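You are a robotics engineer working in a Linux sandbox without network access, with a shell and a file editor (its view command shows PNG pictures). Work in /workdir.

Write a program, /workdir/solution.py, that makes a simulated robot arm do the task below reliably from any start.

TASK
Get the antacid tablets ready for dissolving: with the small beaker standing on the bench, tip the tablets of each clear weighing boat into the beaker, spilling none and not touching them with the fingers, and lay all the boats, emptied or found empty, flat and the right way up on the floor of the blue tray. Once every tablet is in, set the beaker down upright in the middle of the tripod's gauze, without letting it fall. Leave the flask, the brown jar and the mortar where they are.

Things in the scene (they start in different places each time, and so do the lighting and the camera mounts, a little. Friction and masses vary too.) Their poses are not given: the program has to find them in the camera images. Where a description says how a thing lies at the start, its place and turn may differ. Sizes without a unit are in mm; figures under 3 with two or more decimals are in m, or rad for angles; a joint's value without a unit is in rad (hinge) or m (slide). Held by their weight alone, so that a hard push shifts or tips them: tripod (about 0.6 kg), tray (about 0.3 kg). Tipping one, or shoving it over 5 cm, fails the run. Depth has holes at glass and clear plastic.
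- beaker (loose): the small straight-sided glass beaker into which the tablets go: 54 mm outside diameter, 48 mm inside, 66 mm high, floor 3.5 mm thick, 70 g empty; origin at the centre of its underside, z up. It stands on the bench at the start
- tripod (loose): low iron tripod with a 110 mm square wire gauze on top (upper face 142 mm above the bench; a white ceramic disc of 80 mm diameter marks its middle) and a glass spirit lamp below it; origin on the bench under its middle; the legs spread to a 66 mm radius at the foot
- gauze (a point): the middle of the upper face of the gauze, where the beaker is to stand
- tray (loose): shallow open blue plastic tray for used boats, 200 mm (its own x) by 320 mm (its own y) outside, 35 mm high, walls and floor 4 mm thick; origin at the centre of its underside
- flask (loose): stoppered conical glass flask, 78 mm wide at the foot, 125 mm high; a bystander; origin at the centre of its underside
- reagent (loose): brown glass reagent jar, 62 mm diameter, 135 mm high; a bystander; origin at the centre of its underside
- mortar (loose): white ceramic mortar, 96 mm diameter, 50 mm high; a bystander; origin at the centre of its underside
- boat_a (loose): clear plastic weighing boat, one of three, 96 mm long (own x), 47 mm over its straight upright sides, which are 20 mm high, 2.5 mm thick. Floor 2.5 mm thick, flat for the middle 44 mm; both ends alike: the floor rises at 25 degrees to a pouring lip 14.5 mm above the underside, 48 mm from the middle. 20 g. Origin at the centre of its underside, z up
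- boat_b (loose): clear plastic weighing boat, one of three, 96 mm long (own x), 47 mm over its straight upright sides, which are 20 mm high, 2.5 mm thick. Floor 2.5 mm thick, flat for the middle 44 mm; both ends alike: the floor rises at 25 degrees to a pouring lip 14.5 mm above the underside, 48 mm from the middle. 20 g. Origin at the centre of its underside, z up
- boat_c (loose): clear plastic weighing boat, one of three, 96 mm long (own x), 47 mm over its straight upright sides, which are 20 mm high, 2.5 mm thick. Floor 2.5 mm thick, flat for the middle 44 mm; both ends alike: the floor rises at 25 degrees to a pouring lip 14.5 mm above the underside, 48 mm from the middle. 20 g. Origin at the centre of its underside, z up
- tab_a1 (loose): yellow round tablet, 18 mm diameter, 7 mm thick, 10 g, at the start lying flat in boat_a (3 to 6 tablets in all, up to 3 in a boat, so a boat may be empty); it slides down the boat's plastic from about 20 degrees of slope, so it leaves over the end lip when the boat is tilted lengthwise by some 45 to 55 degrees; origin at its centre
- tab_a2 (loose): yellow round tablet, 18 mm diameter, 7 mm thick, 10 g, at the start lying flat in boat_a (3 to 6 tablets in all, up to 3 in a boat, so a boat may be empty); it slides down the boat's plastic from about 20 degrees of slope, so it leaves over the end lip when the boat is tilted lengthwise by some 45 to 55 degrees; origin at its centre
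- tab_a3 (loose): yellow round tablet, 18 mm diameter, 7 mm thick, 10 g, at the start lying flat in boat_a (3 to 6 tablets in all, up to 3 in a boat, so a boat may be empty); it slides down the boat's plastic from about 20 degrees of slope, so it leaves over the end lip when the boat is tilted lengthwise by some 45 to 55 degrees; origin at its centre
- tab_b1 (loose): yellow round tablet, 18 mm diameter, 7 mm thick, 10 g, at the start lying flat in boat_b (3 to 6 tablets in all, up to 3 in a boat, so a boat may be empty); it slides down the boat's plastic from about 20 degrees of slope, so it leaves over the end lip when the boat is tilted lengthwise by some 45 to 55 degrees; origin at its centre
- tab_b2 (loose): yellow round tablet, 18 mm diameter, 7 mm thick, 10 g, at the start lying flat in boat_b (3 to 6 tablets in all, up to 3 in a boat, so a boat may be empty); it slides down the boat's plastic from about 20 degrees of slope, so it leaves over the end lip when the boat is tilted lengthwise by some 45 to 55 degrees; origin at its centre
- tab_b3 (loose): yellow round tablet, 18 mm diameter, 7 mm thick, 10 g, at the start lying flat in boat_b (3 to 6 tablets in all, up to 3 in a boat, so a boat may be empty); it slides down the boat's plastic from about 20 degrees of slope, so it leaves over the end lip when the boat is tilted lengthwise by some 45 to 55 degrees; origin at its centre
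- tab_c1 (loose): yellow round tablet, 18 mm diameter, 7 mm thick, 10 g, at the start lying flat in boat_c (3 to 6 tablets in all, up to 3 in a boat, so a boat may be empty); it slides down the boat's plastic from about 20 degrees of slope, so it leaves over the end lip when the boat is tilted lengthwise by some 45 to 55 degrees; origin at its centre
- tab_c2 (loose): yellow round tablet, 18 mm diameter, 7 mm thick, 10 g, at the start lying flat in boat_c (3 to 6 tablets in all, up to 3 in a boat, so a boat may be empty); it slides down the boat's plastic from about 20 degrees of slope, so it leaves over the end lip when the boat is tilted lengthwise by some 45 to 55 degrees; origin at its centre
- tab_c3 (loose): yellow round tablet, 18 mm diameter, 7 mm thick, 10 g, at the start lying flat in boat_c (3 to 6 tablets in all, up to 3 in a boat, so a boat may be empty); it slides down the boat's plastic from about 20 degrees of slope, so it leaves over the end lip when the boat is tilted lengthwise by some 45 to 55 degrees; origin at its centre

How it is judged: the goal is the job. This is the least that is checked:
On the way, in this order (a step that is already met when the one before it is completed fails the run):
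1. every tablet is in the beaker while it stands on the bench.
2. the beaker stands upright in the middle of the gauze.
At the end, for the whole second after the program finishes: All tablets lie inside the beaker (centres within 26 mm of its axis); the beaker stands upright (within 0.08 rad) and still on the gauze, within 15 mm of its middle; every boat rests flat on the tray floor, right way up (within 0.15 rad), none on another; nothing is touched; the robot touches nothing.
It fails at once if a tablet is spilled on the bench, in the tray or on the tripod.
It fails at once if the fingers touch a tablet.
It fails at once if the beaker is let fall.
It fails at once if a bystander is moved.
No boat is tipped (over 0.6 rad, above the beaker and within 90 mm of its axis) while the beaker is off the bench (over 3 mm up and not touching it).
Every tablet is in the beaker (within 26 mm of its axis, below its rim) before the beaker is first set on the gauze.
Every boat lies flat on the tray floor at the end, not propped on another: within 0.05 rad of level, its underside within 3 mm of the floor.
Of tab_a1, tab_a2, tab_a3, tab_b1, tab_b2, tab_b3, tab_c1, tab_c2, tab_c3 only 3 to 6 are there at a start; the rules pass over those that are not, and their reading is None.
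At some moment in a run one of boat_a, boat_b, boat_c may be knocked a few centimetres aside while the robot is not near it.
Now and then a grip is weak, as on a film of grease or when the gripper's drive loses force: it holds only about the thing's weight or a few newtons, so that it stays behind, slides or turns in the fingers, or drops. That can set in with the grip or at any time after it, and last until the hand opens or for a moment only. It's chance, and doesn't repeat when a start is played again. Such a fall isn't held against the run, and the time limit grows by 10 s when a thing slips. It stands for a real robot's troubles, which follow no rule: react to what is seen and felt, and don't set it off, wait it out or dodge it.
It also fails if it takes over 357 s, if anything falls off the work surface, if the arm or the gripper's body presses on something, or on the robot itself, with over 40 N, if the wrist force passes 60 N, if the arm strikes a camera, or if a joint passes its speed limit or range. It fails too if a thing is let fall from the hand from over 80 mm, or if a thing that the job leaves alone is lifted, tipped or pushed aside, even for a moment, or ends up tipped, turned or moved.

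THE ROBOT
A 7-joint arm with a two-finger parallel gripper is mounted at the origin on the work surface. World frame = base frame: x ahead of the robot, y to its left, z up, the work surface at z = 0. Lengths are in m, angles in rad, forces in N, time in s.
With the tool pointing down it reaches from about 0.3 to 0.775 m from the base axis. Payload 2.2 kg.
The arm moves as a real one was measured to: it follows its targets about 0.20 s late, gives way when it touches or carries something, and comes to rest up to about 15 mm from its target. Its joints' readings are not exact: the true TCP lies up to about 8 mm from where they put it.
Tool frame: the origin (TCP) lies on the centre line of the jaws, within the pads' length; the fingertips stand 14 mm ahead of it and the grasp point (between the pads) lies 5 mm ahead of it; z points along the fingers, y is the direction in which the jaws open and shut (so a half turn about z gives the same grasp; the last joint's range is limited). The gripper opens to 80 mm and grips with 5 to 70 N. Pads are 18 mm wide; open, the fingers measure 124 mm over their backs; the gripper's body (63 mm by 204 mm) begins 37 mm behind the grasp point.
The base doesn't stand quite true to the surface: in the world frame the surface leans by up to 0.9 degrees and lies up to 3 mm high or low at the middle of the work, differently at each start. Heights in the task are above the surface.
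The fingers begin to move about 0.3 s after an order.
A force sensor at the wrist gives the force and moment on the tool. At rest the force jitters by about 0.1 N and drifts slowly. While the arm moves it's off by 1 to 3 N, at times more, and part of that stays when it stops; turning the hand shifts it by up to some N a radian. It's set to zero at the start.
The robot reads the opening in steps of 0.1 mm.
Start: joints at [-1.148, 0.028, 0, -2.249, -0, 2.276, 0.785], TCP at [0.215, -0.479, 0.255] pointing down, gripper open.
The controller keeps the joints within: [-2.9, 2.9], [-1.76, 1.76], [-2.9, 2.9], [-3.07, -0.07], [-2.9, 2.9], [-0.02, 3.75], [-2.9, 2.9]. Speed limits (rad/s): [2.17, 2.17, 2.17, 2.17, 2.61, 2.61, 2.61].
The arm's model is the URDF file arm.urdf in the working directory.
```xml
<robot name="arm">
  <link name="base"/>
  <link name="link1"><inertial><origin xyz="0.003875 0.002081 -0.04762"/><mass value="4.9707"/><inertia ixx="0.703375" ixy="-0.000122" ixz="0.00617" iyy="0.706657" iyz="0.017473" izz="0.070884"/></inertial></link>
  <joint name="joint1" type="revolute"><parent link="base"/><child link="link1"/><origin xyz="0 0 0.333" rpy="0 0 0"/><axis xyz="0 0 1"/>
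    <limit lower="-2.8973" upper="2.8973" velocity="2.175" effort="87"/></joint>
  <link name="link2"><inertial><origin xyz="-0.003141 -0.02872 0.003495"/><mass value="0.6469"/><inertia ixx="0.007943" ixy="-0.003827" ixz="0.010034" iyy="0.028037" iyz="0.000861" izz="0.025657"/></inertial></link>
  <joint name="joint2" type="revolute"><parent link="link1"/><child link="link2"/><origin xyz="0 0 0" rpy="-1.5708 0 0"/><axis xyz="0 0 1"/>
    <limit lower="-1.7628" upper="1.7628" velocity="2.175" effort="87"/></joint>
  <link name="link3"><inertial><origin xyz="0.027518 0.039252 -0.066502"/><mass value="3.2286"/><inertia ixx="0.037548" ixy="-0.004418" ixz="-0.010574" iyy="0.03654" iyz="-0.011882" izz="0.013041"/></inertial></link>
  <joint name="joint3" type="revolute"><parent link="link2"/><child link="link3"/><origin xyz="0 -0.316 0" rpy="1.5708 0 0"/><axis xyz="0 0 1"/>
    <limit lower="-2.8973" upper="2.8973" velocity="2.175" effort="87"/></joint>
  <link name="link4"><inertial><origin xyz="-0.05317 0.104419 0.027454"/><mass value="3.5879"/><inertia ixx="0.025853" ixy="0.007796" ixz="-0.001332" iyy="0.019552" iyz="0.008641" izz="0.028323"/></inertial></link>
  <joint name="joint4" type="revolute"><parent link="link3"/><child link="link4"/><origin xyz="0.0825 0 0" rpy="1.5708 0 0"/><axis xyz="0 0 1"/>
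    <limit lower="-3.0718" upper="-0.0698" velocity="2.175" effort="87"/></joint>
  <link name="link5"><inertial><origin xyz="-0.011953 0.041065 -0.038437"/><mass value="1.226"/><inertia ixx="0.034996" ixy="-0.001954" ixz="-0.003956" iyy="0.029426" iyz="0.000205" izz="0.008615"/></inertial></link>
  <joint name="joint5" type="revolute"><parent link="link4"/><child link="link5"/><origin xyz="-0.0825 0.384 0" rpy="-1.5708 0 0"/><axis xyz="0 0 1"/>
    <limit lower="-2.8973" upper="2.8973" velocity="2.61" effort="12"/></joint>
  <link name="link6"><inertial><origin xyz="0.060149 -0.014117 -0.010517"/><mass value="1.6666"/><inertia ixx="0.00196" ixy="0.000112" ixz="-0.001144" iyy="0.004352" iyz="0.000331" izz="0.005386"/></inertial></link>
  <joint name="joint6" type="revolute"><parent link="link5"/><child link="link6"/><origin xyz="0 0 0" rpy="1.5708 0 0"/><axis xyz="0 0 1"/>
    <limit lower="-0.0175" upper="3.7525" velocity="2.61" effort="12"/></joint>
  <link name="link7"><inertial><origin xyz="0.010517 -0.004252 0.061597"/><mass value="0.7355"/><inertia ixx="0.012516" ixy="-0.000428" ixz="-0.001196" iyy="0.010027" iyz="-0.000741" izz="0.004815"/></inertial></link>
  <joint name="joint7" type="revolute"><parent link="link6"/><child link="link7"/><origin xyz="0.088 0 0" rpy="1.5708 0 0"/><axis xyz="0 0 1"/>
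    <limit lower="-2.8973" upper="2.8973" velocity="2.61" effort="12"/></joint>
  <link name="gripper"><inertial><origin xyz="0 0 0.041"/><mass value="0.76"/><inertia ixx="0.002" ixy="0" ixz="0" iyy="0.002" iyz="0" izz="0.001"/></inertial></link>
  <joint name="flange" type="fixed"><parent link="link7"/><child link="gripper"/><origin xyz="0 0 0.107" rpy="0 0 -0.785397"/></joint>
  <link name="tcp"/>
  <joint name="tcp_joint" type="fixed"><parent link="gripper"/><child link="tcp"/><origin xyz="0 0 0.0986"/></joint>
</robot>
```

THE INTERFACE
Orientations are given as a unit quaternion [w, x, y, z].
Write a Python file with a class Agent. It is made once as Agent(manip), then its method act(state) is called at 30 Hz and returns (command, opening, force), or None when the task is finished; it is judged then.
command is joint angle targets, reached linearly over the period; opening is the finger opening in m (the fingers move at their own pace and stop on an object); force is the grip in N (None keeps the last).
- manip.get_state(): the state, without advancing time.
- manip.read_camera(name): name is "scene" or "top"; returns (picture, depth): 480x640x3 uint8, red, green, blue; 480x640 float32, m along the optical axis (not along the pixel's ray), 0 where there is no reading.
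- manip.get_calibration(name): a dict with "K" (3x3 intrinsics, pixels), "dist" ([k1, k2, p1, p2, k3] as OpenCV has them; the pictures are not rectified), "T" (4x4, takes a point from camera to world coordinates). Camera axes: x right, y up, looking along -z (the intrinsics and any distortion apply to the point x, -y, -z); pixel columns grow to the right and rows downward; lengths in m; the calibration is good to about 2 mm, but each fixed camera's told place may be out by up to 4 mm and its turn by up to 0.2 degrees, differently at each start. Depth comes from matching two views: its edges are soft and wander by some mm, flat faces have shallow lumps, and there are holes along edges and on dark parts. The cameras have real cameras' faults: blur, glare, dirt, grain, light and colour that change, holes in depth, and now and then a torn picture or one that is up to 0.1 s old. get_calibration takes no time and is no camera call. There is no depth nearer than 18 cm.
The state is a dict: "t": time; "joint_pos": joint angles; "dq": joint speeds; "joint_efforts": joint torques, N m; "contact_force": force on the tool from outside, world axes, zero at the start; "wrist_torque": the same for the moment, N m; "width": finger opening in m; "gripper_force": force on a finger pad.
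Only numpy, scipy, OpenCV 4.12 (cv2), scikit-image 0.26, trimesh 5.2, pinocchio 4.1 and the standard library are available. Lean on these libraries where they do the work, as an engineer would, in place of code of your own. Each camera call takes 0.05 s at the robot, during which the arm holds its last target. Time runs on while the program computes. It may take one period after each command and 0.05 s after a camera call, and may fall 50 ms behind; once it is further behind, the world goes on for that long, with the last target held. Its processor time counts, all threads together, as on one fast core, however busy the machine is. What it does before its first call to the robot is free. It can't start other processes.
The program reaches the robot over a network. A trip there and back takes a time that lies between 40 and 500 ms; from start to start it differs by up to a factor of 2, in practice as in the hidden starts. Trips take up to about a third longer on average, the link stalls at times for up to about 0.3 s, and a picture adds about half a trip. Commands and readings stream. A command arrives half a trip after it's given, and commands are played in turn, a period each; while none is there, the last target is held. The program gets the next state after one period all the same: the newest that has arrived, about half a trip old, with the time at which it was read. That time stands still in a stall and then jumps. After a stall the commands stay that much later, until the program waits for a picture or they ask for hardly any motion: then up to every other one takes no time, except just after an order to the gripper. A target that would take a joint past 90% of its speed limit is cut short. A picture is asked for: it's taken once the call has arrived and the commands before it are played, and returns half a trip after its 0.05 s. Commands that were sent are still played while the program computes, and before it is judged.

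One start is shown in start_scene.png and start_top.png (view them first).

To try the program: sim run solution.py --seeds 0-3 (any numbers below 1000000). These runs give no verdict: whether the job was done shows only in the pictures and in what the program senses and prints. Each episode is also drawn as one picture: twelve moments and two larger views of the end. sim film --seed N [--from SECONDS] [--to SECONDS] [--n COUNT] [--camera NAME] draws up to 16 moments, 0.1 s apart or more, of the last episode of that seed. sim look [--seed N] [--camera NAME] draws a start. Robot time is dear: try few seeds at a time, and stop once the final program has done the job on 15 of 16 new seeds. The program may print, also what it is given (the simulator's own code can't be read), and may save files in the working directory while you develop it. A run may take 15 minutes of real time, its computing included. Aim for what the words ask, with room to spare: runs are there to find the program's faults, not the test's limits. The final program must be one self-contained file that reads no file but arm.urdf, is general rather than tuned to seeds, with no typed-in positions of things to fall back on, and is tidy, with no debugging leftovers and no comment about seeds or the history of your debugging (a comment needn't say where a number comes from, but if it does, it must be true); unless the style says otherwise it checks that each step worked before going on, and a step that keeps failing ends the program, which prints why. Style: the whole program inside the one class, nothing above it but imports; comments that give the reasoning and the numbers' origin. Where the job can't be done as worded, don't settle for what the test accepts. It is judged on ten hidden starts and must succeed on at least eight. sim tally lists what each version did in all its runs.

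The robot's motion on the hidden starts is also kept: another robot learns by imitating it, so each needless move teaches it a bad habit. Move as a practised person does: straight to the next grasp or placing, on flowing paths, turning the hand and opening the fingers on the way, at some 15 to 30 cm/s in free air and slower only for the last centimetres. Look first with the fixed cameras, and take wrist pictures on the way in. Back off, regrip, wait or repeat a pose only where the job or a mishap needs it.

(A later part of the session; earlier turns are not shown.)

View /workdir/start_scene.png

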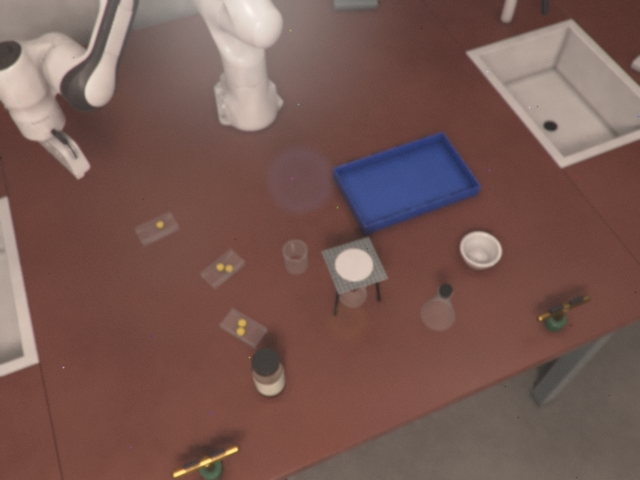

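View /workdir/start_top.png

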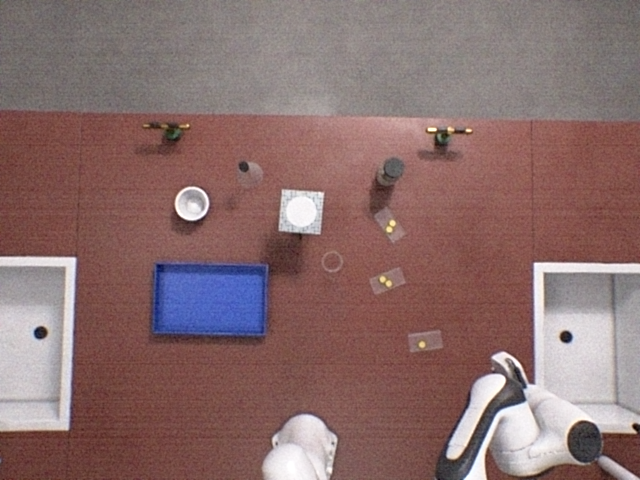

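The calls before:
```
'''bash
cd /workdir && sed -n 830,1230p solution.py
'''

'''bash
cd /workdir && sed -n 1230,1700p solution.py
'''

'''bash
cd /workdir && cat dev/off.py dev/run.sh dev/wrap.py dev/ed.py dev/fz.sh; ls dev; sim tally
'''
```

```text
        for turn in np.radians(np.arange(-140, 141, 20)):
            lip = np.arctan2(to_camera[1], to_camera[0]) + turn
            for yaw in self.hand_yaws(lip + (held.sign < 0) * np.pi, place):
                options.append((0.35 * turn ** 2 + 0.3 * abs(yaw - grasp.x[3]), yaw))
        best = None
        for cost, yaw in sorted(options):
            if best is not None and cost > best.cost - 0.2:
                break
            key = grasp.back, grasp.lean, grasp.sign, yaw
            if key not in self.pours:
                self.pours[key] = self.weigh_pour(held, yaw)
            pour = self.pours[key]
            if pour is not None and (best is None or cost + pour.cost < best.cost):
                best = SimpleNamespace(**{**vars(pour), "cost": cost + pour.cost})
        return best

    def choose_spot(self, held, x, q, spots):
        """The cheapest of the (cost, place, boat's yaw) spots at which the hand can set down and open."""
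        obstacles = self.obstacles(held.boat, beaker=held.boat is not None)
        options = []
        for cost, place, facing in spots:
            for yaw in self.hand_yaws(facing + (held.sign < 0) * np.pi, place):
                options.append((cost + 0.4 * abs(yaw - x[3]), place, yaw))
        best = None
        for cost, place, yaw in sorted(options, key=lambda option: option[0]):
            if best is not None and cost > best.cost - 0.6:
                break
            down = self.hand_for(held, [0, 0, 0], place, yaw)
            room = self.clearance(down, obstacles, held.width + 0.016, held)[0]
            cost += 250 * max(0, self.ROOM - room)
            if room < 0.005 or (best is not None and cost > best.cost):
                continue
            qs = self.reach_from_above(x, down, q)
            if qs is not None and (best is None or cost + self.effort(qs) < best.cost):
                best = SimpleNamespace(cost=cost + self.effort(qs), place=place, yaw=yaw)
        return best

    def tray_spots(self, boat):
        """Three lanes across the tray, leaving the fingers equal room to walls and neighbours, filled
        from the end furthest from the tripod. Other spots serve when it or a strayed boat is in the way."""
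        to_tray = np.linalg.inv(self.tray)
        far = -np.sign((to_tray @ self.gauze)[1, 3])
        taken = [(to_tray @ b.T)[1, 3] * far for b in self.boats if b is not boat and self.in_tray(b.T[:3, 3])]
        lanes = (0.09, 0.0, -0.09)
        lane = next((y for y in lanes if all(abs(y - t) > 0.06 for t in taken)), lanes[-1])
        spots = []
        for turn, x, y in itertools.product(np.radians(np.arange(-180, 180, 30)), np.arange(-2, 3) * 0.024,
                                            lane + np.arange(-14, 15) * 0.016):
            c, s = abs(np.cos(turn)), abs(np.sin(turn))
            if abs(x) + 0.048 * c + 0.0235 * s < 0.074 and abs(y) + 0.048 * s + 0.0235 * c < 0.134:
                place = self.carry_points(self.tray, np.array([x, y * far, self.TRAY_FLOOR]))
                spots.append((20 * abs(y - lane) + 8 * abs(x) + 1.2 * s, place, self.yaw_of(self.tray) + turn))
        return spots

    def spots_nearby(self, held, x):
        """Spots on the bench around the hand, the nearer the cheaper; for an empty boat, the tray too."""
        T = self.hand(x) @ held.T
        spots = []
        for dx, dy in itertools.product(np.arange(-7, 8) * 0.03, repeat=2):
            place = np.array([T[0, 3] + dx, T[1, 3] + dy, 0])
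            bare = not self.in_tray(place, 0.06) and np.linalg.norm((place - self.gauze[:3, 3])[:2]) > 0.1
            if bare and (np.abs(place - self.MIDDLE)[:2] < [0.25, 0.52]).all():
                spots.append((20 * np.hypot(dx, dy), place, x[3] + (held.sign < 0) * np.pi))
        if held.boat is not None and not held.boat.loaded:
            spots += self.tray_spots(held.boat)
        return spots

    def flight(self, goal):
        """Legs for the empty hand from where it is to a pose."""
        obstacles = self.obstacles()
        legs = self.departure(obstacles)
        return legs + self.fast(self.route(legs[-1][0], goal, obstacles, self.OPEN))

    def can_fly(self, xs):
        return self.reach([self.x] + [x for x, _ in self.flight(xs[0])] + xs[1:], self.q) is not None

    def choose_grasp(self, boat, x, q):
        """The best grasp from which the boat can be poured, or None if it is hemmed in."""
        grasps = [g for g in self.plain_grasps(boat, boat.T) if g.room > 0.008]
        for g in grasps:
            # Turning counts twice: to the boat, then on to face outwards at the beaker or tray.
            g.cost += 0.2 * abs(g.x[3] - x[3]) + 0.2 * abs(g.x[3] - (g.sign < 0) * np.pi) + 0.2 * (g.sign < 0)
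        best = None
        for g in sorted(grasps, key=lambda g: g.cost):
            if best is not None and g.cost > best.cost - 0.5 - 0.6 * boat.loaded:
                break
            qs = self.reach_from_above(x, g.x, q)
            if qs is None:
                continue
            g.q = qs[-1]
            g.cost += self.effort(qs)
            if boat.loaded:
                g.pour = self.choose_pour(g, boat)
                if g.pour is None:
                    continue
                g.cost += g.pour.cost
            if best is None or g.cost < best.cost:
                g.hover = self.hover_for(g.x, g.q, boat, self.obstacles(boat))
                if g.hover and self.can_fly([g.hover.x, g.hover.entry, g.x]):
                    best = g
        return best

    def choose_pull(self, boat, x, q):
        """For a boat hemmed in by tall things, which the 204 mm body can't straddle: a grip on its
        very end, leaning far back and askew if need be, and a slide to where a plain grasp fits."""
        obstacles = self.obstacles(boat)
        grasps = self.boat_grasps(boat.T, (0.012, 0.024, 0.032, 0.039), (0, 15, 30, 42, 50), (0, -12, 12, -22, 22))
        for g, room in zip(grasps, self.clearance([g.x for g in grasps], obstacles, 0.08)):
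            g.room = room
            g.cost = 300 * max(0, self.ROOM - room) + 0.06 * abs(g.skew) + 0.2 * abs(g.x[3] - x[3])
            g.cost += 1200 * g.back ** 2 + 0.0004 * g.lean ** 2
        bystanders = obstacles[obstacles[:, 3] > 0]
        for g in sorted(grasps, key=lambda g: g.cost):
            # A light skewed grip mostly jams on the boat as it lies, but may swing it into line.
            swung = self.flat(g.x[:3], np.radians(g.skew)) @ self.pose(-g.x[:3]) @ g.T
            held = self.hold(g.x, swung, g.sign, boat)
            if g.room < -0.012 or self.clearance(g.x, bystanders, 0.08, held)[0] < 0.006:
                continue
            qs = self.reach_from_above(x, g.x, q)
            g.hover = None if qs is None else self.hover_for(g.x, qs[-1], boat, obstacles)
            if g.hover is None or not self.can_fly([g.hover.x, g.hover.entry, g.x]):
                continue
            for length, turn in itertools.product((0.05, 0.075, 0.1, 0.13), (0, 0.5, -0.5, 1.0, -1.0, 1.6, -1.6)):
                slide = -length * self.heading(self.yaw_of(swung) + turn)
                g.end = self.moved(g.x, slide)
                xs = self.between([g.x, g.end], 0.012)
                rooms = (self.clearance(xs, obstacles, 0.08), self.clearance(xs, bystanders, 0.08, held),
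                         self.clearance(xs, obstacles, 0.06, self.hold(g.x, g.T, g.sign, boat)))
                # The boat may start within the tripod's cone, between two legs, but must not go deeper.
                rims = self.carry_points(g.T, self.boat_rim)[:, :2] + (xs - g.x)[:, None, :2]
                rooms += (np.linalg.norm(rims - self.gauze[:2, 3], axis=2).min(1) - 0.068,)
                if any(room.min() < min(room[0], self.ROOM) - 0.002 for room in rooms):
                    continue
                g.after = self.pose(slide) @ g.T
                if any(p.room > self.ROOM + 0.005 and p.back < 0.02 for p in self.plain_grasps(boat, g.after)):
                    out = self.way_out(g.end, obstacles, self.OPEN)
                    if self.can_fly([g.hover.x, g.hover.entry, g.x, g.end, out]):
                        return g
        return None

    def choose_beaker_grasp(self, x, q):
        """Across the beaker from above, leaning away from the tripod if that is close, with the
        hand broadside to the scene camera so that the beaker shows beneath it."""
        obstacles = self.obstacles(beaker=False)
        place = self.beaker[:3, 3] + [0, 0, self.BEAKER_GRIP_Z]
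        xs = np.array([np.r_[place, yaw, np.radians(lean)] for lean in (0, -12, 12, -24, 24, -34, 34)
                       for turn in np.radians(np.arange(-180, 180, 15)) for yaw in self.hand_yaws(turn, place)])
        rooms = self.clearance(xs, obstacles, 0.08)
        costs = (200 * np.maximum(0, 0.02 - rooms) + np.abs(xs[:, 4]) + 0.2 * np.abs(xs[:, 3] - x[3])
                 + 0.5 * np.abs(np.sin(xs[:, 3] + 0.3)) + 0.1 * np.abs(xs[:, 3] - 0.785) + 0.8 * np.maximum(0, xs[:, 4] * np.cos(xs[:, 3])))
        for k in np.argsort(costs):
            qs = self.reach_from_above(x, xs[k], q) if rooms[k] > 0 and not self.is_barred(xs[k]) else None
            if qs is None:
                continue
            held = self.hold(xs[k], self.beaker, 1)
            for yaw in (xs[k, 3], np.round(xs[k, 3] / np.pi) * np.pi):
                over = self.hand_for(held, [0, 0, -0.035], self.gauze[:3, 3], yaw)
                if self.reach_from_above(xs[k], over, qs[-1]) is not None:
                    return SimpleNamespace(x=xs[k], yaw=yaw, room=rooms[k])
        raise RuntimeError("no grasp takes the beaker to the gauze")

    # ------------------------------------------------------------------ moving

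    def drive(self, q, v, a):
        """Aim ahead of q by as much as the arm's springs must stretch to move it as planned."""
        J = self.kinematics(q)[1]
        spring = J.T * self.TCP_SPRING @ J + np.diag(self.JOINT_SPRING)
        torque = (pin.rnea(self.model, self.data, q, v, a) - pin.computeGeneralizedGravity(self.model, self.data, q)
                  + self.ROTOR * a + J.T @ (self.TCP_DAMPER * (J @ v)) + self.JOINT_DAMPER * v
                  + self.FRICTION * np.tanh(v / 0.006) + self.STEADY)
        self.q = q
        self.command = np.clip(q + np.linalg.solve(spring, torque),
                               self.model.lowerPositionLimit + 0.015, self.model.upperPositionLimit - 0.015)

    def trajectory(self, legs):
        """Hand poses and joint angles, one per period, along (pose, speed) legs.

        Averaging over half a second rounds the corners and limits acceleration to about 1 m/s^2,
        at which tablets don't slide. Time is stretched where a joint would pass half its limit.
        """
        xs = np.array([self.x] + [x for x, _ in legs])
        steps = np.diff(xs, axis=0)
        lengths = np.maximum(np.linalg.norm(steps[:, :3], axis=1), np.linalg.norm(steps[:, 3:], axis=1) / self.TURN)
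        times = np.r_[0, np.cumsum(lengths / [speed for _, speed in legs] + 1e-4)]
        ticks = np.arange(-8, times[-1] / self.DT + 9) * self.DT
        window = np.hanning(17)
        xs = convolve1d(np.transpose([np.interp(ticks, times, column) for column in xs.T]),
                        window / window.sum(), axis=0, mode="nearest")
        qs = self.solve(xs, self.q)
        if qs is None or self.arm_clearance(qs[::-8]) < -0.012:
            raise self.Blocked("the arm can't follow the path")
        obstacles = self.obstacles()
        if self.clearance(xs[4::4], obstacles[obstacles[:, 3] > 0], self.state["width"], self.held).min() < -0.002:
            raise self.Blocked("the path passes too near a bystander")
        haste = (np.abs(np.diff(qs, axis=0)) / (0.5 * self.model.velocityLimit * self.DT)).max(1)
        stretch = gaussian_filter1d(maximum_filter1d(np.maximum(haste, 1), 9), 3)
        clock = np.r_[0, np.cumsum(stretch)]
        return CubicSpline(clock, np.c_[xs, qs])(np.linspace(0, clock[-1], int(round(clock[-1])) + 1))

    def play(self, path):
        v = np.gradient(path[:, 5:], self.DT, axis=0)
        v[-1] = 0
        a = np.gradient(v, self.DT, axis=0)
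        a[-1] = 0
        for k in range(1, len(path)):
            self.x = path[k, :5]
            self.drive(path[k, 5:], v[k], a[k])
            yield k

    def move(self, legs, until=None, grip=None):
        """Follow the legs, braking along them if until() comes true or something goes wrong.

        Given a grip force, the fingers are told to close 0.3 s before the end, as they are that
        slow to start. 22 N is well above the sensor's error and well below the 40 N allowed.
        """
        path = self.trajectory(legs)
        calm = np.array(self.state["contact_force"])
        for k in self.play(path):
            if grip and k >= len(path) - 9:
                self.opening, self.force = 0.0, grip
            yield
            trouble = self.grip_trouble()
            if np.linalg.norm(self.state["contact_force"] - calm) > 22:
                trouble = self.Blocked("the hand ran into something")
            if trouble or (until and until()):
                slowing = k + np.r_[0, np.cumsum(np.linspace(1, 0, 7 if trouble else 3))]
                braking = CubicSpline(np.arange(len(path)), path)(np.minimum(slowing, len(path) - 1))
                for _ in self.play(braking):
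                    yield
                if trouble:
                    raise trouble
                return True
        return False

    def wait(self, seconds, until):
        for _ in range(int(seconds / self.DT)):
            if until():
                return True
            yield
        return False

    def measured(self):
        """The hand pose that the joints report."""
        T = self.where()
        yaw = self.x[3] + self.wrap(np.arctan2(T[0, 1], -T[1, 1]) - self.x[3])
        return np.r_[T[:3, 3], yaw, np.arctan2(-T[2, 0], -T[2, 2])]

    def still(self):
        return np.abs(self.state["dq"]).max() < 0.02

    def fast(self, xs):
        return [(x, self.FAST) for x in xs]

    def gentle(self, x, towards):
        """The pose 20 mm from x on the way to another: where speed changes next to a thing."""
        return x + (towards - x) * min(1, 0.02 / max(np.linalg.norm((towards - x)[:3]), 1e-6))

    def departure(self, obstacles):
        """Legs that take the hand clear of where it is, if it is down among things."""
        over_gauze = np.linalg.norm(self.x[:2] - self.gauze[:2, 3]) < 0.04
        if self.x[2] > 0.06 + self.GAUZE_Z * over_gauze:
            return [(self.x, self.FAST)]
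        out = self.way_out(self.x, obstacles, self.state["width"], self.held)
        return [(self.gentle(self.x, out), self.NEAR), (out, self.FAST)]

    # ------------------------------------------------------------------ the grip

    def grip_trouble(self):
        """What the fingers tell of a failing grip. (Grease they can't tell; the cameras must.)"""
        held = self.held
        if held is None:
            return None
        if self.state["width"] < held.width - 0.008:
            return self.Mishap("the load slipped out of the fingers")
        # Once tablets are on the move, or the load is on its way down, it is safer to go on.
        held.committed |= abs(self.x[4] - held.level) > np.radians(25)
        if self.state["gripper_force"] < 0.6 * self.force and not held.committed:
            return self.WeakGrip("the grip has gone weak")
        return None

    def confirm_grip(self, width, slack=0.004):
        """Wait until the fingers have stopped, and check that they stopped on the thing."""
        widths = []

        def stopped():
            widths.append((self.state["t"], self.state["width"]))
            earlier = [w for t, w in widths if t < self.state["t"] - 0.06]
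            squeezing = self.state["gripper_force"] > 0.5 * self.force or self.state["width"] < width + slack
            return squeezing and earlier and abs(earlier[-1] - self.state["width"]) < 0.0003
        yield from self.wait(2.5, stopped)
        if abs(self.state["width"] - width) > slack:
            raise self.Mishap(f"the fingers closed to {1000 * self.state['width']:.0f} mm")
        if not (yield from self.wait(0.2, lambda: self.state["gripper_force"] > 0.6 * self.force)):
            raise self.WeakGrip("the grip is weak")

    def carry(self, T, sign, boat, deliver):
        """With the fingers closing on a thing that stands at T, check the grip and deliver(held) it.
        If the grip is or goes weak, stand the thing down, and open and close again on the spot."""
        for _ in range(3):
            planned = self.hold(self.x, T, sign, boat)
            try:
                yield from self.confirm_grip(planned.width)
                # The jaws have centred the thing; otherwise it sits wherever the arm came to rest.
                self.held = self.hold(self.measured(), T, sign, boat)
                self.held.T[1, 3] = 0
                return (yield from deliver(self.held))
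            except self.WeakGrip as why:
                self.report(f"{why}: taking hold again")
            if self.held is not None:
                T = yield from self.put_back()
            self.opening = planned.width + 0.016
            yield
            yield from self.await_release()
            yield from self.move([(self.hand_for(planned, [0, 0, 0], T[:3, 3], self.x[3]), 0.06)], grip=self.GRIP)
        raise self.Mishap("the grip stays weak")

    def sink(self, legs, down, doubt=0.007, drop=0.03):
        """Follow the legs, then sink to the pose down, and on by the doubt about it, until something
        is felt. A load that has slid in the fingers may touch as much as drop too early."""
        forces = []

        def touched():
            # The sensor is off by some N after a move, so a touch is a rise over the last moments.
            height = self.where()[2, 3] - down[2]
            if height > drop or np.linalg.norm(self.x[:2] - down[:2]) > 0.02:
                return False
            if self.held is not None:
                self.held.committed = True
            forces.append(self.state["contact_force"][2])
            rise = 3.0 if height < doubt else 5.0
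            return len(forces) > 3 and min(forces[-2:]) > np.median(forces[-24:]) + rise
        last = [(self.moved(down, [0, 0, -doubt - 0.002]), self.TOUCH)]
        legs = legs + [(self.moved(down, [0, 0, drop]), self.FAST), (self.moved(down, [0, 0, doubt]), 0.08)] + last
        for _ in range(3):
            if not ((yield from self.move(legs, touched)) or (yield from self.wait(0.8, touched))):
                break
            # A real touch stops the arm and lasts; a blip of the sensor doesn't.
            unloaded = np.median(forces[-24:])
            yield from self.wait(1.0, self.still)
            if self.state["contact_force"][2] > unloaded + 2.0:
                return True
            legs = last
        return False

    def set_down(self, legs, down, drop=0.03, anyhow=True):
        """Stand the load at the pose down and order the fingers open. If nothing is felt, the hand is
        by then 9 mm past the mark: the load is standing, and has slid up in a weak grip."""
        felt = yield from self.sink(legs, down, drop=drop)
        self.note("set", felt, self.measured() - down)
        height = self.where()[2, 3]
        if felt and height > down[2] + 0.009 and not anyhow:
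            raise self.Mishap("the load came down on something")
        self.opening = self.held.width + 0.016
        self.held = None
        # Take the load off the arm's springs, or the hand would lurch down as it lets go.
        yield from self.move([(self.moved(self.x, [0, 0, max(0, height - self.x[2])]), self.FAST)])

    def await_release(self):
        if not (yield from self.wait(2.5, lambda: self.state["width"] > self.opening - 0.004)):
            raise RuntimeError("the fingers don't open")

    def open_when_clear(self):
        """Open fully on the way, once the fingers are above the tray's wall. Never ends a move."""
        if self.x[2] > 0.05:
            self.opening = self.OPEN
        return False

    def correct_offset(self, change):
        """The hand has turned out to be this far from where it was thought to be."""
        self.offset = self.offset + change
        self.x = self.moved(self.x, change)

    # ------------------------------------------------------------------ keeping track

    def survey(self):
        """Find everything from the start pose. False if something can't be made out."""
        self.setup_cameras()
        shots = {name: self.grab(name, 2) for name in self.cams}

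        def views():
            return [self.view(name, *shot) for name, shot in shots.items()]
        self.level_bench(shots)
        self.shift_cameras(self.coarse_gap(views()))
        seen = views()
        self.gauze, gauze_fit = self.find_gauze(seen)
        self.tray, tray_fit = self.find_tray(seen)
        self.bystanders = self.find_bystanders(seen)
        self.fittings = self.find_fittings(seen[0])
        boats = self.find_boats(seen)
        beaker, beaker_fit = self.find_beaker(seen, boats)
        if min(len(boats), len(self.bystanders)) < 3 or min(gauze_fit, tray_fit) < 0.3 or beaker_fit < 0.45:
            return False
        # What the cameras still disagree by, measured on the two boats nearest the beaker.
        things = [(self.beaker_parts, beaker)] + [(self.boat_parts, T) for T in boats]
        gaps = []
        for T in sorted(boats, key=lambda T: np.linalg.norm((T - beaker)[:2, 3]))[:2]:
            others = [thing for thing in things if thing[1] is not T]
            top, scene = (self.fit_standing([v], self.boat_parts, T, others)[0] for v in seen)
            gaps.append((scene - top)[:2, 3])
        self.shift_cameras(np.mean(gaps, 0))
        seen = views()
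```

```text
        seen = views()
        self.beaker = self.fit_standing(seen, self.beaker_parts, beaker, things[1:], turns=False)[0]
        self.boats = [SimpleNamespace(T=T, loaded=self.has_tablets(seen, T) is not False, sure=True,
                                      seen_from=None) for T in boats]
        self.map_fixtures()
        return True

    def known_things(self, without):
        """All that could be mistaken for the boat (or, given None, the beaker) being looked for.
        The hand is padded for its uncertain place."""
        hand = np.array([self.box(centre, np.add(half, 0.003))
                         for centre, half in self.hand_boxes(self.state["width"])])
        things = [(hand, self.where())] + [(self.boat_parts, b.T) for b in self.lying() if b is not without]
        if self.held is not None and self.held.boat is not None and self.held.boat is not without:
            things.append((self.boat_parts, self.where() @ self.held.T))
        return things + ([] if without is None else [(self.beaker_parts, self.beaker)])

    def lying(self):
        return [boat for boat in self.boats if self.held is None or boat is not self.held.boat]

    def record(self, boat, T, views):
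        """Take a boat's place from the views. Whether it holds tablets can only have changed if
        it has been handled since it was last seen."""
        tablets = None if boat.sure and not self.in_tray(T[:3, 3]) else self.has_tablets(views, T)
        if np.linalg.norm((T - boat.T)[:2, 3]) > 0.02 and boat.sure:
            self.report("a boat has been knocked aside")
        boat.T, boat.sure, boat.seen_from = T, True, self.x
        boat.loaded = boat.loaded if tablets is None else tablets

    def check_boats(self, views, target=None):
        """Refit the target and any boat just put down, and see that the others lie where they were.
        Boats out of sight are passed over. False if one is gone from its place."""
        for boat in self.lying():
            others = self.known_things(boat)
            clues = [self.evidence(v, self.boat_parts, boat.T, others) for v in views]
            if self.shown(clues, self.boat_parts, boat.T) < (0.25 if boat is target else 0.5):
                continue
            if boat is target or not boat.sure or self.overlap(clues, self.boat_parts, boat.T) < 0.65:
                T, quality = self.fit_standing(views, self.boat_parts, boat.T, others)
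                self.note("check", quality, (T - boat.T)[:2, 3])
                if quality < 0.62:
                    return False
                self.record(boat, T, views)
        return True

    def check_beaker(self, views, needed=False):
        """Follow the beaker, which the tablets nudge as they land. False if it is not there, or is hidden though needed."""
        others = self.known_things(None)
        clues = [self.evidence(v, self.beaker_parts, self.beaker, others) for v in views]
        if self.shown(clues, self.beaker_parts, self.beaker) < 0.3:
            return not needed
        T, quality = self.fit_standing(views, self.beaker_parts, self.beaker, others, turns=False)
        self.note("beaker", quality, (T - self.beaker)[:2, 3])
        if quality > 0.5:
            if np.linalg.norm((T - self.beaker)[:2, 3]) > 0.005:
                self.pours = {}
            self.beaker = T
        return quality > 0.5

    def check_gauze(self, views):
        """Measure the tripod again if the hand or a boat may have brushed it. A fit with the hand
        near by is good to a few mm only, so a smaller change is ignored."""
        if self.jostled:
            T, quality = self.find_gauze(views, self.gauze)
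            self.note("gauze", quality, (T - self.gauze)[:2, 3])
            if quality > 0.4 and np.linalg.norm((T - self.gauze)[:2, 3]) > 0.005:
                self.gauze, self.pours = T, {}
                self.map_fixtures()

    def search(self, views):
        """Search the whole bench for the boats, after a knock or a drop. A boat whose last place is
        hidden is taken to be there still. False unless that accounts for all three."""
        found = self.find_boats(views, [(self.beaker_parts, self.beaker)])
        missing = self.lying()
        pairs = []
        while found and missing:
            boat, k = min(itertools.product(missing, range(len(found))),
                          key=lambda pair: np.linalg.norm((pair[0].T - found[pair[1]])[:2, 3]))
            missing = [b for b in missing if b is not boat]
            pairs.append((boat, found.pop(k)))
        for boat in missing:
            clues = [self.evidence(v, self.boat_parts, boat.T, self.known_things(boat)) for v in views]
            if not boat.sure or self.shown(clues, self.boat_parts, boat.T) > 0.5:
                return False
        for boat, T in pairs:
            self.record(boat, T, views)
        return True

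    def in_place(self, boat):
        """Empty, on the tray's floor short of its walls, and overlapping no other boat."""
        rim = self.carry_points(boat.T, self.boat_rim)
        inside = (np.abs(self.carry_points(np.linalg.inv(self.tray), rim)[:, :2]) < [0.1, 0.16]).all()
        apart = all((np.abs(self.carry_points(np.linalg.inv(b.T), rim)[:, :2]) > [0.045, 0.02]).any(1).all()
                    for b in self.boats if b is not boat)
        return inside and apart and not boat.loaded

    def on_gauze(self):
        return self.beaker[2, 3] > self.GAUZE_Z / 2

    def measure_hold(self, held):
        """Find the held boat's lip with the cameras that found the beaker, so that neither the
        arm's error nor the cameras' own comes between the two. Returns the views."""
        for frames in (1, 2):
            views = self.look(frames=frames)
            T = self.where() @ held.T
            grip = np.linalg.inv(held.T)[:3, 3]
            clues = [self.evidence(v, self.boat_parts, T, self.known_things(held.boat), pad=16) for v in views]

            def place(x):
                return T @ self.flat(grip + x[:3], x[3]) @ self.pose(-grip)
            # The joints know the height gained since the grasp to some 2 mm, and the jaws square
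            # the boat up to a degree or two: hence the stiffness of the last two.
            x, quality = self.fit(clues, self.boat_parts, place, [0.001, 0.001, 0.001, 0.015],
                                  blurs=(4, 2, 1), stiffness=np.array([0.02, 0.02, 0.12, 0.3]))
            self.note("hold", quality, x, views, clues, T, place(x))
            if quality > 0.6 and (np.abs(x) < [0.018, 0.015, 0.007, 0.15]).all():
                break
        else:
            raise self.Mishap("the boat has shifted in the fingers")
        # Part of the shift is the hand's own offset, which won't turn with the boat as it pours.
        # The jaws centred the boat, so across it the offset shows in full; along it, only as far
        # as the hand has turned since the grasp. A Kalman update shares the shift out.
        H = np.array([T[:2, 0] - self.heading(held.grasp[3])[:2] * held.sign, T[:2, 1]])
        P = self.offset_cov + np.eye(2) * 0.001 ** 2
        gain = P @ H.T @ np.linalg.inv(H @ P @ H.T + np.diag([0.0035, 0.0015]) ** 2)
        self.offset_cov = P - gain @ H @ P
        self.correct_offset(np.r_[gain @ x[:2], 0])
        self.note("offset", self.offset)
        held.T = np.linalg.inv(self.where()) @ place(x)
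        return views

    # ------------------------------------------------------------------ the job

    def fly_to(self, goal):
        """Leave the last thing and fly to the next, opening the fingers on the way."""
        yield from self.await_release()
        yield from self.move(self.flight(goal), self.open_when_clear)
        self.opening = self.OPEN

    def last_look(self, camera, target):
        """One picture on the way in, since a boat may have been knocked; two if it raises doubts."""
        views = self.look([camera])
        if not self.check_boats(views, target) or target.seen_from is not self.x:
            views += self.look([name for name in self.cams if name != camera])
            if not (self.check_boats(views, target) or self.search(views)):
                raise self.Mishap("a boat is not where it was")

    def close_on_boat(self, boat, grasp, grip):
        """Go in and close the fingers. False if the boat has moved so far that it needs a new plan."""
        entry = grasp.hover.entry
        if boat.seen_from is self.x and np.linalg.norm(self.x[:3] - boat.T[:3, 3]) < 0.16:
            legs = self.flight(entry)  # only just looked, from close by
        else:
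            yield from self.fly_to(grasp.hover.x)
            before = boat.T
            self.last_look(grasp.hover.camera, boat)
            shift = boat.T @ np.linalg.inv(before)
            rim = self.carry_points(before, self.boat_rim)
            if np.linalg.norm(self.carry_points(shift, rim) - rim, axis=1).max() > 0.008:
                return False
            grasp.T = shift @ grasp.T
            grasp.x = np.r_[self.carry_points(shift, grasp.x[:3]), grasp.x[3] + self.yaw_of(shift), grasp.x[4]]
            legs = [(entry, self.FAST)]
        if self.bench_felt or entry[2] - grasp.x[2] < 0.06:
            legs.append((self.gentle(grasp.x, entry), 0.2))
        else:
            yield from self.feel_bench(legs, grasp)
            legs = []
        yield from self.move(legs + [(grasp.x, 0.06)], grip=grip)
        return True

    def feel_bench(self, legs, grasp):
        """At the first grasp, let the fingertips brush the bench. That gives the hand's true height,
        which the cameras can't, and so the height of every boat in the fingers."""
        touch = grasp.x.copy()
        touch[2] = grasp.T[2, 3] + 0.009 * (np.cos(touch[4]) + abs(np.sin(touch[4])))
        if (yield from self.sink(legs, touch, doubt=0.011, drop=0.028)):
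            error = touch[2] - self.where()[2, 3]
            self.note("touch", error * 1000)
            if abs(error) > 0.013:
                raise self.Blocked("a finger came down on something")
            self.correct_offset([0, 0, error])
            self.bench_felt = True

    def pull_out(self, boat, grasp):
        """Slide a hemmed-in boat along the bench to where it can be grasped. The grip is light, so
        that the boat can't shove what it meets if it swings."""
        if (yield from self.close_on_boat(boat, grasp, grip=8.0)):
            boat.sure, self.jostled = False, True
            yield from self.confirm_grip(self.BOAT_WIDTH + 0.009, slack=0.015)
            boat.T = grasp.after
            yield from self.move([(self.moved(grasp.end, [0, 0, 0.002]), self.NEAR)])
            self.opening = self.OPEN
            yield
            self.report("pulled a boat clear")

    def pouring_legs(self, held, yaw):
        """Carry the boat to the beaker and sight it. Returns the legs that tip it out and come away."""
        obstacles = self.obstacles(held.boat)
        legs = self.departure(obstacles)
        start = self.pour_poses(held, yaw)[0]
        yield from self.move(legs + self.fast(self.route(legs[-1][0], start, obstacles, held.width, held)))
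        views = self.measure_hold(held)
        if not self.check_beaker(views):
            raise self.Mishap("the beaker is not where it was")
        if not self.check_boats(views):
            self.search(views)
        xs = self.pour_poses(held, yaw)
        # Degrees a second: slow where the tablets leave, so that they drop rather than fly, and
        # slowest at the end, which gives the last of them time to go.
        rates = [32] * 6 + [20] * 6 + [10]
        return [(x, np.radians(rate) / self.TURN) for x, rate in zip(xs[1:], rates)] + [
            (self.moved(xs[9], [0, 0, 0.018]), 0.18)]

    def clear_boat(self, boat, grasp):
        """Pick a boat up, pour it if it holds tablets, and lay it in the tray."""
        def deliver(held):
            if boat.loaded:
                legs = yield from self.pouring_legs(held, grasp.pour.yaw)
            else:
                legs = self.departure(self.obstacles(boat))
            spot = self.choose_spot(held, self.x, self.q, self.tray_spots(boat))
            if spot is None:
                raise self.Blocked("no free spot in the tray can be reached with this grasp")
            obstacles = self.obstacles(boat)
            down = self.hand_for(held, [0, 0, 0], spot.place, spot.yaw)
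            above = self.way_out(down, obstacles, held.width, held)
            legs += self.fast(self.route(legs[-1][0], above, obstacles, held.width, held))
            yield from self.set_down(legs, down, anyhow=False)
            # Taken as empty until the next look at the tray says otherwise.
            boat.T, boat.loaded = self.flat(spot.place, spot.yaw), False
            self.report("laid a boat in the tray")

        if (yield from self.close_on_boat(boat, grasp, self.GRIP)):
            boat.sure = False
            yield from self.carry(grasp.T, grasp.sign, boat, deliver)

    def next_boat(self, waiting):
        """Deal with one boat: the nearest that can be grasped, or else free one that can't."""
        waiting = sorted(waiting, key=lambda b: np.linalg.norm(b.T[:2, 3] - self.x[:2]))
        for choose, deal in ((self.choose_grasp, self.clear_boat), (self.choose_pull, self.pull_out)):
            for boat in waiting:
                grasp = choose(boat, self.x, self.q)
                if grasp is not None:
                    self.plan = grasp.x
                    self.note("plan", grasp)
                    yield from deal(boat, grasp)
                    return
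        if np.allclose(self.x, self.home, atol=0.02):
            raise RuntimeError("the hand can't get at a boat without striking something")
        yield from self.fly_to(self.home)  # plans that fail from a cramped pose may work from there

    def place_beaker(self):
        """Put the beaker on the gauze, unless the look on the way in shows more to be done first."""
        def deliver(held):
            obstacles = self.obstacles(beaker=False)
            down = self.hand_for(held, [0, 0, 0], self.gauze[:3, 3], grasp.yaw)
            legs = self.departure(obstacles)
            if self.x[2] < self.GAUZE_Z:
                # 35 mm over the gauze clears it even if the beaker has slid to the very fingertips.
                over = self.moved(down, [0, 0, 0.035])
                legs += self.fast(self.route(legs[-1][0], over, obstacles, held.width, held, room=0.03))
            yield from self.set_down(legs, down)
            self.beaker = self.gauze.copy()

        grasp = self.choose_beaker_grasp(self.x, self.q)
        self.plan = grasp.x
        self.note("plan", grasp)
        entry = self.moved(grasp.x, -0.07 * self.hand(grasp.x)[:3, 2])
        yield from self.fly_to(entry)
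        before = self.beaker
        views = self.look()
        if not (self.check_boats(views) or self.search(views)) or not self.check_beaker(views):
            raise self.Mishap("something is not where it was")
        self.check_for_spills(views)
        self.check_gauze(views)
        shift = (self.beaker - before)[:3, 3]
        if not all(map(self.in_place, self.boats)) or np.linalg.norm(shift) > 0.008:
            return
        x = self.moved(grasp.x, shift)
        yield from self.move([(self.gentle(x, entry), 0.15), (x, 0.06)], grip=self.GRIP)
        yield from self.carry(self.beaker, 1, None, deliver)
        yield from self.await_release()
        self.opening = self.OPEN
        yield from self.move(self.departure(self.obstacles(beaker=False)))
        views = self.look()
        if not self.check_beaker(views, needed=True) or not (self.check_boats(views) or self.search(views)):
            raise self.Mishap("something is not where it was put")
        self.report("set the beaker on the gauze")

    def check_for_spills(self, views):
        if self.stray_tablet(views):
            raise RuntimeError("a tablet has been spilled, and the fingers may not touch it")

    def put_back(self):
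        """Stand the load somewhere safe close by, so that it can be gripped afresh."""
        held = self.held
        held.committed = True
        obstacles = self.obstacles(held.boat, beaker=held.boat is not None)
        level = np.r_[self.x[:4], held.level]
        legs = [(self.x, self.FAST)]
        if abs(self.x[4] - held.level) > 0.1:
            level[2] += 0.015
            legs = [(level, self.NEAR)]
        spots = self.spots_nearby(held, level)
        if held.boat is None and level[2] > self.GAUZE_Z + self.BEAKER_GRIP_Z:
            spots.append((0, self.gauze[:3, 3], level[3]))
        spot = self.choose_spot(held, self.x, self.q, spots)
        if spot is None:
            raise RuntimeError("there is nowhere to put the load down")
        down = self.hand_for(held, [0, 0, 0], spot.place, spot.yaw)
        drop = np.clip(level[2] - down[2], 0.008, 0.04)
        if np.linalg.norm((down - level)[:2]) > 0.01:
            legs += [(x, 0.2) for x in self.route(level, self.moved(down, [0, 0, 0.045]), obstacles, held.width, held)]
        yield from self.set_down(legs, down, drop)
        return self.flat(spot.place, spot.yaw)

    def recover(self):
        """Empty the hand, draw back, and find everything again."""
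        held = self.held
        if held is not None:
            held.committed = True
        # Aim where the hand is, which ends any pressing.
        yield from self.wait(1.0, self.still)
        self.held = None
        yield from self.move([(self.measured(), self.NEAR)])
        if held is not None:
            T = self.flat((self.where() @ held.T)[:3, 3] * [1, 1, 0], self.x[3])
            if self.state["width"] > held.width - 0.008:
                self.held = held
                if self.x[2] < 0.06:
                    yield from self.move(self.departure(self.obstacles(held.boat, beaker=False)))
                    self.search(self.look())
                T = yield from self.put_back()
            if held.boat is None:
                self.beaker = T
            else:
                held.boat.T = T
        self.opening = self.OPEN
        yield from self.await_release()
        yield from self.move(self.departure(self.obstacles(beaker=False)))
        for attempt in range(3):
            if attempt:
                aside = np.r_[self.x[:2] * max(0.8, 0.42 / np.hypot(*self.x[:2])), 0.27, self.x[3], 0]
                yield from self.fly_to(aside if attempt == 1 else self.home)
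            views = self.look(frames=1 + (attempt > 0))
            if self.search(views) and (self.check_beaker(views, needed=True) or self.refind_beaker(views)):
                self.check_gauze(views)
                return self.check_for_spills(views)
        raise RuntimeError("a boat or the beaker is not to be found standing upright")

    def refind_beaker(self, views):
        on_gauze = self.fit_standing(views, self.beaker_parts, self.gauze, turns=False)
        T, quality = max(on_gauze, self.find_beaker(views, [b.T for b in self.boats]), key=lambda fit: fit[1])
        if quality > 0.55:
            self.beaker, self.pours = T, {}
        return quality > 0.55

    def note(self, *what):
        pass

    def job(self):
        if not any(self.survey() for _ in range(3)):
            raise RuntimeError("not everything can be made out in the pictures")
        self.x = self.home = self.measured()
        self.home_q = self.q
        self.report(f"{sum(boat.loaded for boat in self.boats)} of the 3 boats hold tablets")
        upset = False
        # Four rounds do the job when all goes well.
        for _ in range(16):
            try:
                if upset:
                    upset = False
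                    yield from self.recover()
                waiting = [boat for boat in self.boats if not self.in_place(boat)]
                if waiting and self.on_gauze() and any(boat.loaded for boat in waiting):
                    raise RuntimeError("a boat still holds a tablet, but the beaker is on the gauze")
                if waiting:
                    yield from self.next_boat(waiting)
                elif self.on_gauze() and np.linalg.norm((self.beaker - self.gauze)[:2, 3]) < 0.01:
                    self.report("done")
                    return
                else:
                    yield from self.place_beaker()
            except self.Mishap as why:
                self.report(str(why))
                upset = True
                if isinstance(why, self.Blocked):
                    self.barred.append(self.plan)
                    self.jostled = True
        raise RuntimeError("steps keep failing")
```

```text
# offline dry run: survey on saved pictures, then plan the whole job with an ideal arm
import sys,pickle,time,numpy as np
sys.path.insert(0,'.');from solution import Agent
np.set_printoptions(precision=2,suppress=True,linewidth=200)
class M:
    def __init__(s,d): s.d=d;s.i={'top':0,'scene':0}
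    def get_calibration(s,n): return s.d['cal'][n]
    def get_state(s): return s.st
    def read_camera(s,n): s.i[n]+=1; return s.d[n][(s.i[n]-1)%len(s.d[n])]
class A(Agent):
    def look(s,*a,**k): return []
    def check_boats(s,*a,**k): return True
    def measure_hold(s,h): return []
    def stray_tablet(s,v): return False
    def check_gauze(s,v): pass
    def last_look(s,*a): pass
    def search(s,v): return True
    def measure_beaker(s,h):
        return
        yield
    def check_beaker(s,*a,**k): return True
    def fit_standing(s,v,p,T,*a,**k): return (T,1) if not v else Agent.fit_standing(s,v,p,T,*a,**k)
    def report(s,t):
        if not any(w in t for w in('laid','hold tab','set the')): s.out.append(t)
    def confirm_grip(s,w,slack=0):
        s.state['width']=s.w=w
        yield
    def note(s,k,*a):
        if k=='plan':
            g=a[0];s.out.append('[%s r%d'%(('b%d l%d k%d s%d'%(g.back*1e3,g.lean,g.skew,g.sign)) if hasattr(g,'back') else 'beaker %.1f %.1f'%tuple(g.x[3:]),g.room*1e3)+(' see%.1f'%g.hover.seen if hasattr(g,'hover') else '')+(' pour%d r%d v%.1f'%(np.degrees(g.pour.yaw),g.pour.room*1e3,g.pour.shares['scene']) if hasattr(g,'pour') else '')+']')
seeds=[int(x) for x in sys.argv[1:]] or range(42)
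for i in seeds:
    d=pickle.load(open(f'data/s{i}.pkl','rb'));a=A(M(d));a.out=[];st=dict(d['st']);a.w=.08;n=0;ts=[];Q=[];room=[1,1,1];zmax=0
    while True:
        t=time.process_time();r=a.act(st);ts.append(time.process_time()-t)
        if r is None:break
        if n==0: a.out.append(''.join('LE'[not b.loaded] for b in a.boats))
        n+=1;a.w=max(a.w,r[1]) if r[1]>0 else min(a.w,.06);st=dict(st,t=n/30,joint_pos=a.q,dq=np.zeros(7),gripper_force=25,width=a.w);Q.append(a.q)
        if n%2==0:
            ob=a.obstacles(beaker=False)[:sum(len(p) for p,_ in a.fixtures)];room[0]=min(room[0],a.clearance(a.x,ob[ob[:,3]>=0],a.w)[0]);room[1]=min(room[1],a.arm_clearance([a.q]))
            if a.held is not None and a.held.boat and a.held.boat.loaded: zmax=max(zmax,a.x[2])
    Q=np.array(Q);ts=np.array(ts)
    print(i,'%.0fs'%(n/30),'cpu',ts[ts>.15],'room %d %d z%d'%(room[0]*1e3,room[1]*1e3,zmax*1e3),'q5 %.1f q3 %.1f q6 %.1f'%(abs(Q[:,4]).max(),abs(Q[:,2]).max(),Q[:,5].max()),'\n     ',*a.out)
#!/bin/bash
cd /workdir; P=dev/logged$TAG.py; O=$(mktemp); cat solution.py dev/wrap.py $EXTRA > $P
sim run $P --seeds $1 > $O; awk '/^seed [0-9]+: /{s=$2+0} /FILE/{system("mv "$2" data/r"s".pkl")}' $O; grep -v FILE $O; cat $O >> dev/all.txt

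import pickle,time
_Base=Agent
class _M:
    def __init__(s,m,o): s.m=m;s.o=o;s.shots=[]
    def get_calibration(s,n): return s.m.get_calibration(n)
    def get_state(s): return s.m.get_state()
    def read_camera(s,n):
        r=s.m.read_camera(n);s.shots.append((n,len(s.o.log),r[0],r[1].astype(np.float16)));return r
class Agent(_Base):
    def __init__(s,m):
        s.log=[];s.notes=[];s.raw=m;super().__init__(_M(m,s))
    def note(s,k,*a):
        f=lambda v: np.round(v*1e3,1) if isinstance(v,np.ndarray) and v.ndim==1 else round(float(v),3)
        if k=='plan':
            g=a[0];print('   plan',('b%d l%d k%d s%d'%(g.back*1e3,g.lean,g.skew,g.sign)) if hasattr(g,'back') else 'beaker',np.round(g.x,3),'r%d'%(g.room*1e3),'pour%d'%np.degrees(g.pour.yaw) if hasattr(g,'pour') else '')
        else: print('   %.1f'%s.state['t'],k,*[f(v) for v in a if np.isscalar(v) or (isinstance(v,np.ndarray) and v.ndim==1)])
        if k=='hold':
            q,x,views,clues,T0,T1=a;s.notes.append((k,[(v.rgb[c.box[1]:c.box[3],c.box[0]:c.box[2]],c.seen,c.weight,s.outline(c.cam,s.boat_parts,T1,c.box)) for v,c in zip(views,clues)]))
    def act(s,st):
        try: r=super().act(st)
        except Exception:
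            import traceback;print(traceback.format_exc());r=None
        if r is None:
            fn='data/run_%d.pkl'%(time.time()*1000);print('FILE',fn)
            pickle.dump(dict(log=s.log,notes=s.notes,shots=s.manip.shots,base=s.base,cams={n:(c.T,c.depth_gain) for n,c in s.cams.items()},cal={n:s.raw.get_calibration(n) for n in s.cams},beaker=s.beaker,gauze=s.gauze,tray=s.tray),open(fn,'wb'));return None
        s.log.append(dict(st,cmd=r[0].copy(),w=r[1],ref=s.q.copy(),x=s.x.copy(),at=s.where(),held=None if s.held is None else s.held.T.copy(),off=s.offset.copy()));return r
def edit(*pairs,fn='solution.py'):
    s=open(fn).read()
    for a,b in zip(pairs[::2],pairs[1::2]):
        assert s.count(a)==1,(s.count(a),a)
        s=s.replace(a,b)
    open(fn,'w').write(s)
def method(name,new,fn='solution.py'):
    import re
    s=open(fn).read()
    m=re.search(r'(    @staticmethod\n)?    def %s\(.*?\n(?=\n    (def |@|# ---)|\Z)'%name,s,re.S);assert m,name
    s=s[:m.start()]+new.lstrip('\n')+s[m.end()+(0 if new else 1):]
    open(fn,'w').write(s)
cd /workdir; export OMP_NUM_THREADS=1; for k in 0 1 2 3; do timeout 900 python3 dev/fuzz.py $((k*50)) $((k*50+50)) > dev/fz$k.txt 2>&1 & done; wait; cat dev/fz?.txt | grep -c " ok "; cat dev/fz?.txt | grep -c pulled;  cat dev/fz?.txt | grep -v " ok " | cut -c1-450
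all.txt
bk.py
cap.py
d1.py
d2.py
d3.py
dbg.py
dbg2.py
draw.py
dyn.py
ed.py
f1.py
fuzz.py
fz.sh
fz0.txt
fz1.txt
fz2.txt
fz3.txt
last.txt
logged.py
m.py
m2.py
m3.py
o13.txt
o23.txt
o31.txt
off.py
old
p_job.py
plot.py
run.sh
st.py
t1.py
torn.py
v.py
wrap.py
version 1, dev/cap.py: 2 runs, on seeds 0-1; peak wrist force 0 N, highest fall 0 mm, largest shift of a thing to be left alone 0 mm
version 2, dev/cap.py: 10 runs, on seeds 2-11; peak wrist force 0 N, highest fall 0 mm, largest shift of a thing to be left alone 0 mm
version 3, dev/cap.py: 30 runs, on seeds 12-41; peak wrist force 0 N, highest fall 0 mm, largest shift of a thing to be left alone 0 mm
version 4, dev/dyn.py: 2 runs, on seeds 3-4; peak wrist force 13 N, highest fall 0 mm, largest shift of a thing to be left alone 0 mm
version 5, dev/logged.py: 1 runs, on seeds 3; peak wrist force 6 N, highest fall 49 mm, largest shift of a thing to be left alone 0 mm
version 6, dev/logged.py: 3 runs, on seeds 0-2; peak wrist force 13 N, highest fall 59 mm, largest shift of a thing to be left alone 0 mm
version 7, dev/logged.py: 3 runs, on seeds 13,23,31; peak wrist force 14 N, highest fall 56 mm, largest shift of a thing to be left alone 0 mm
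The program as it stands hasn't run.
```

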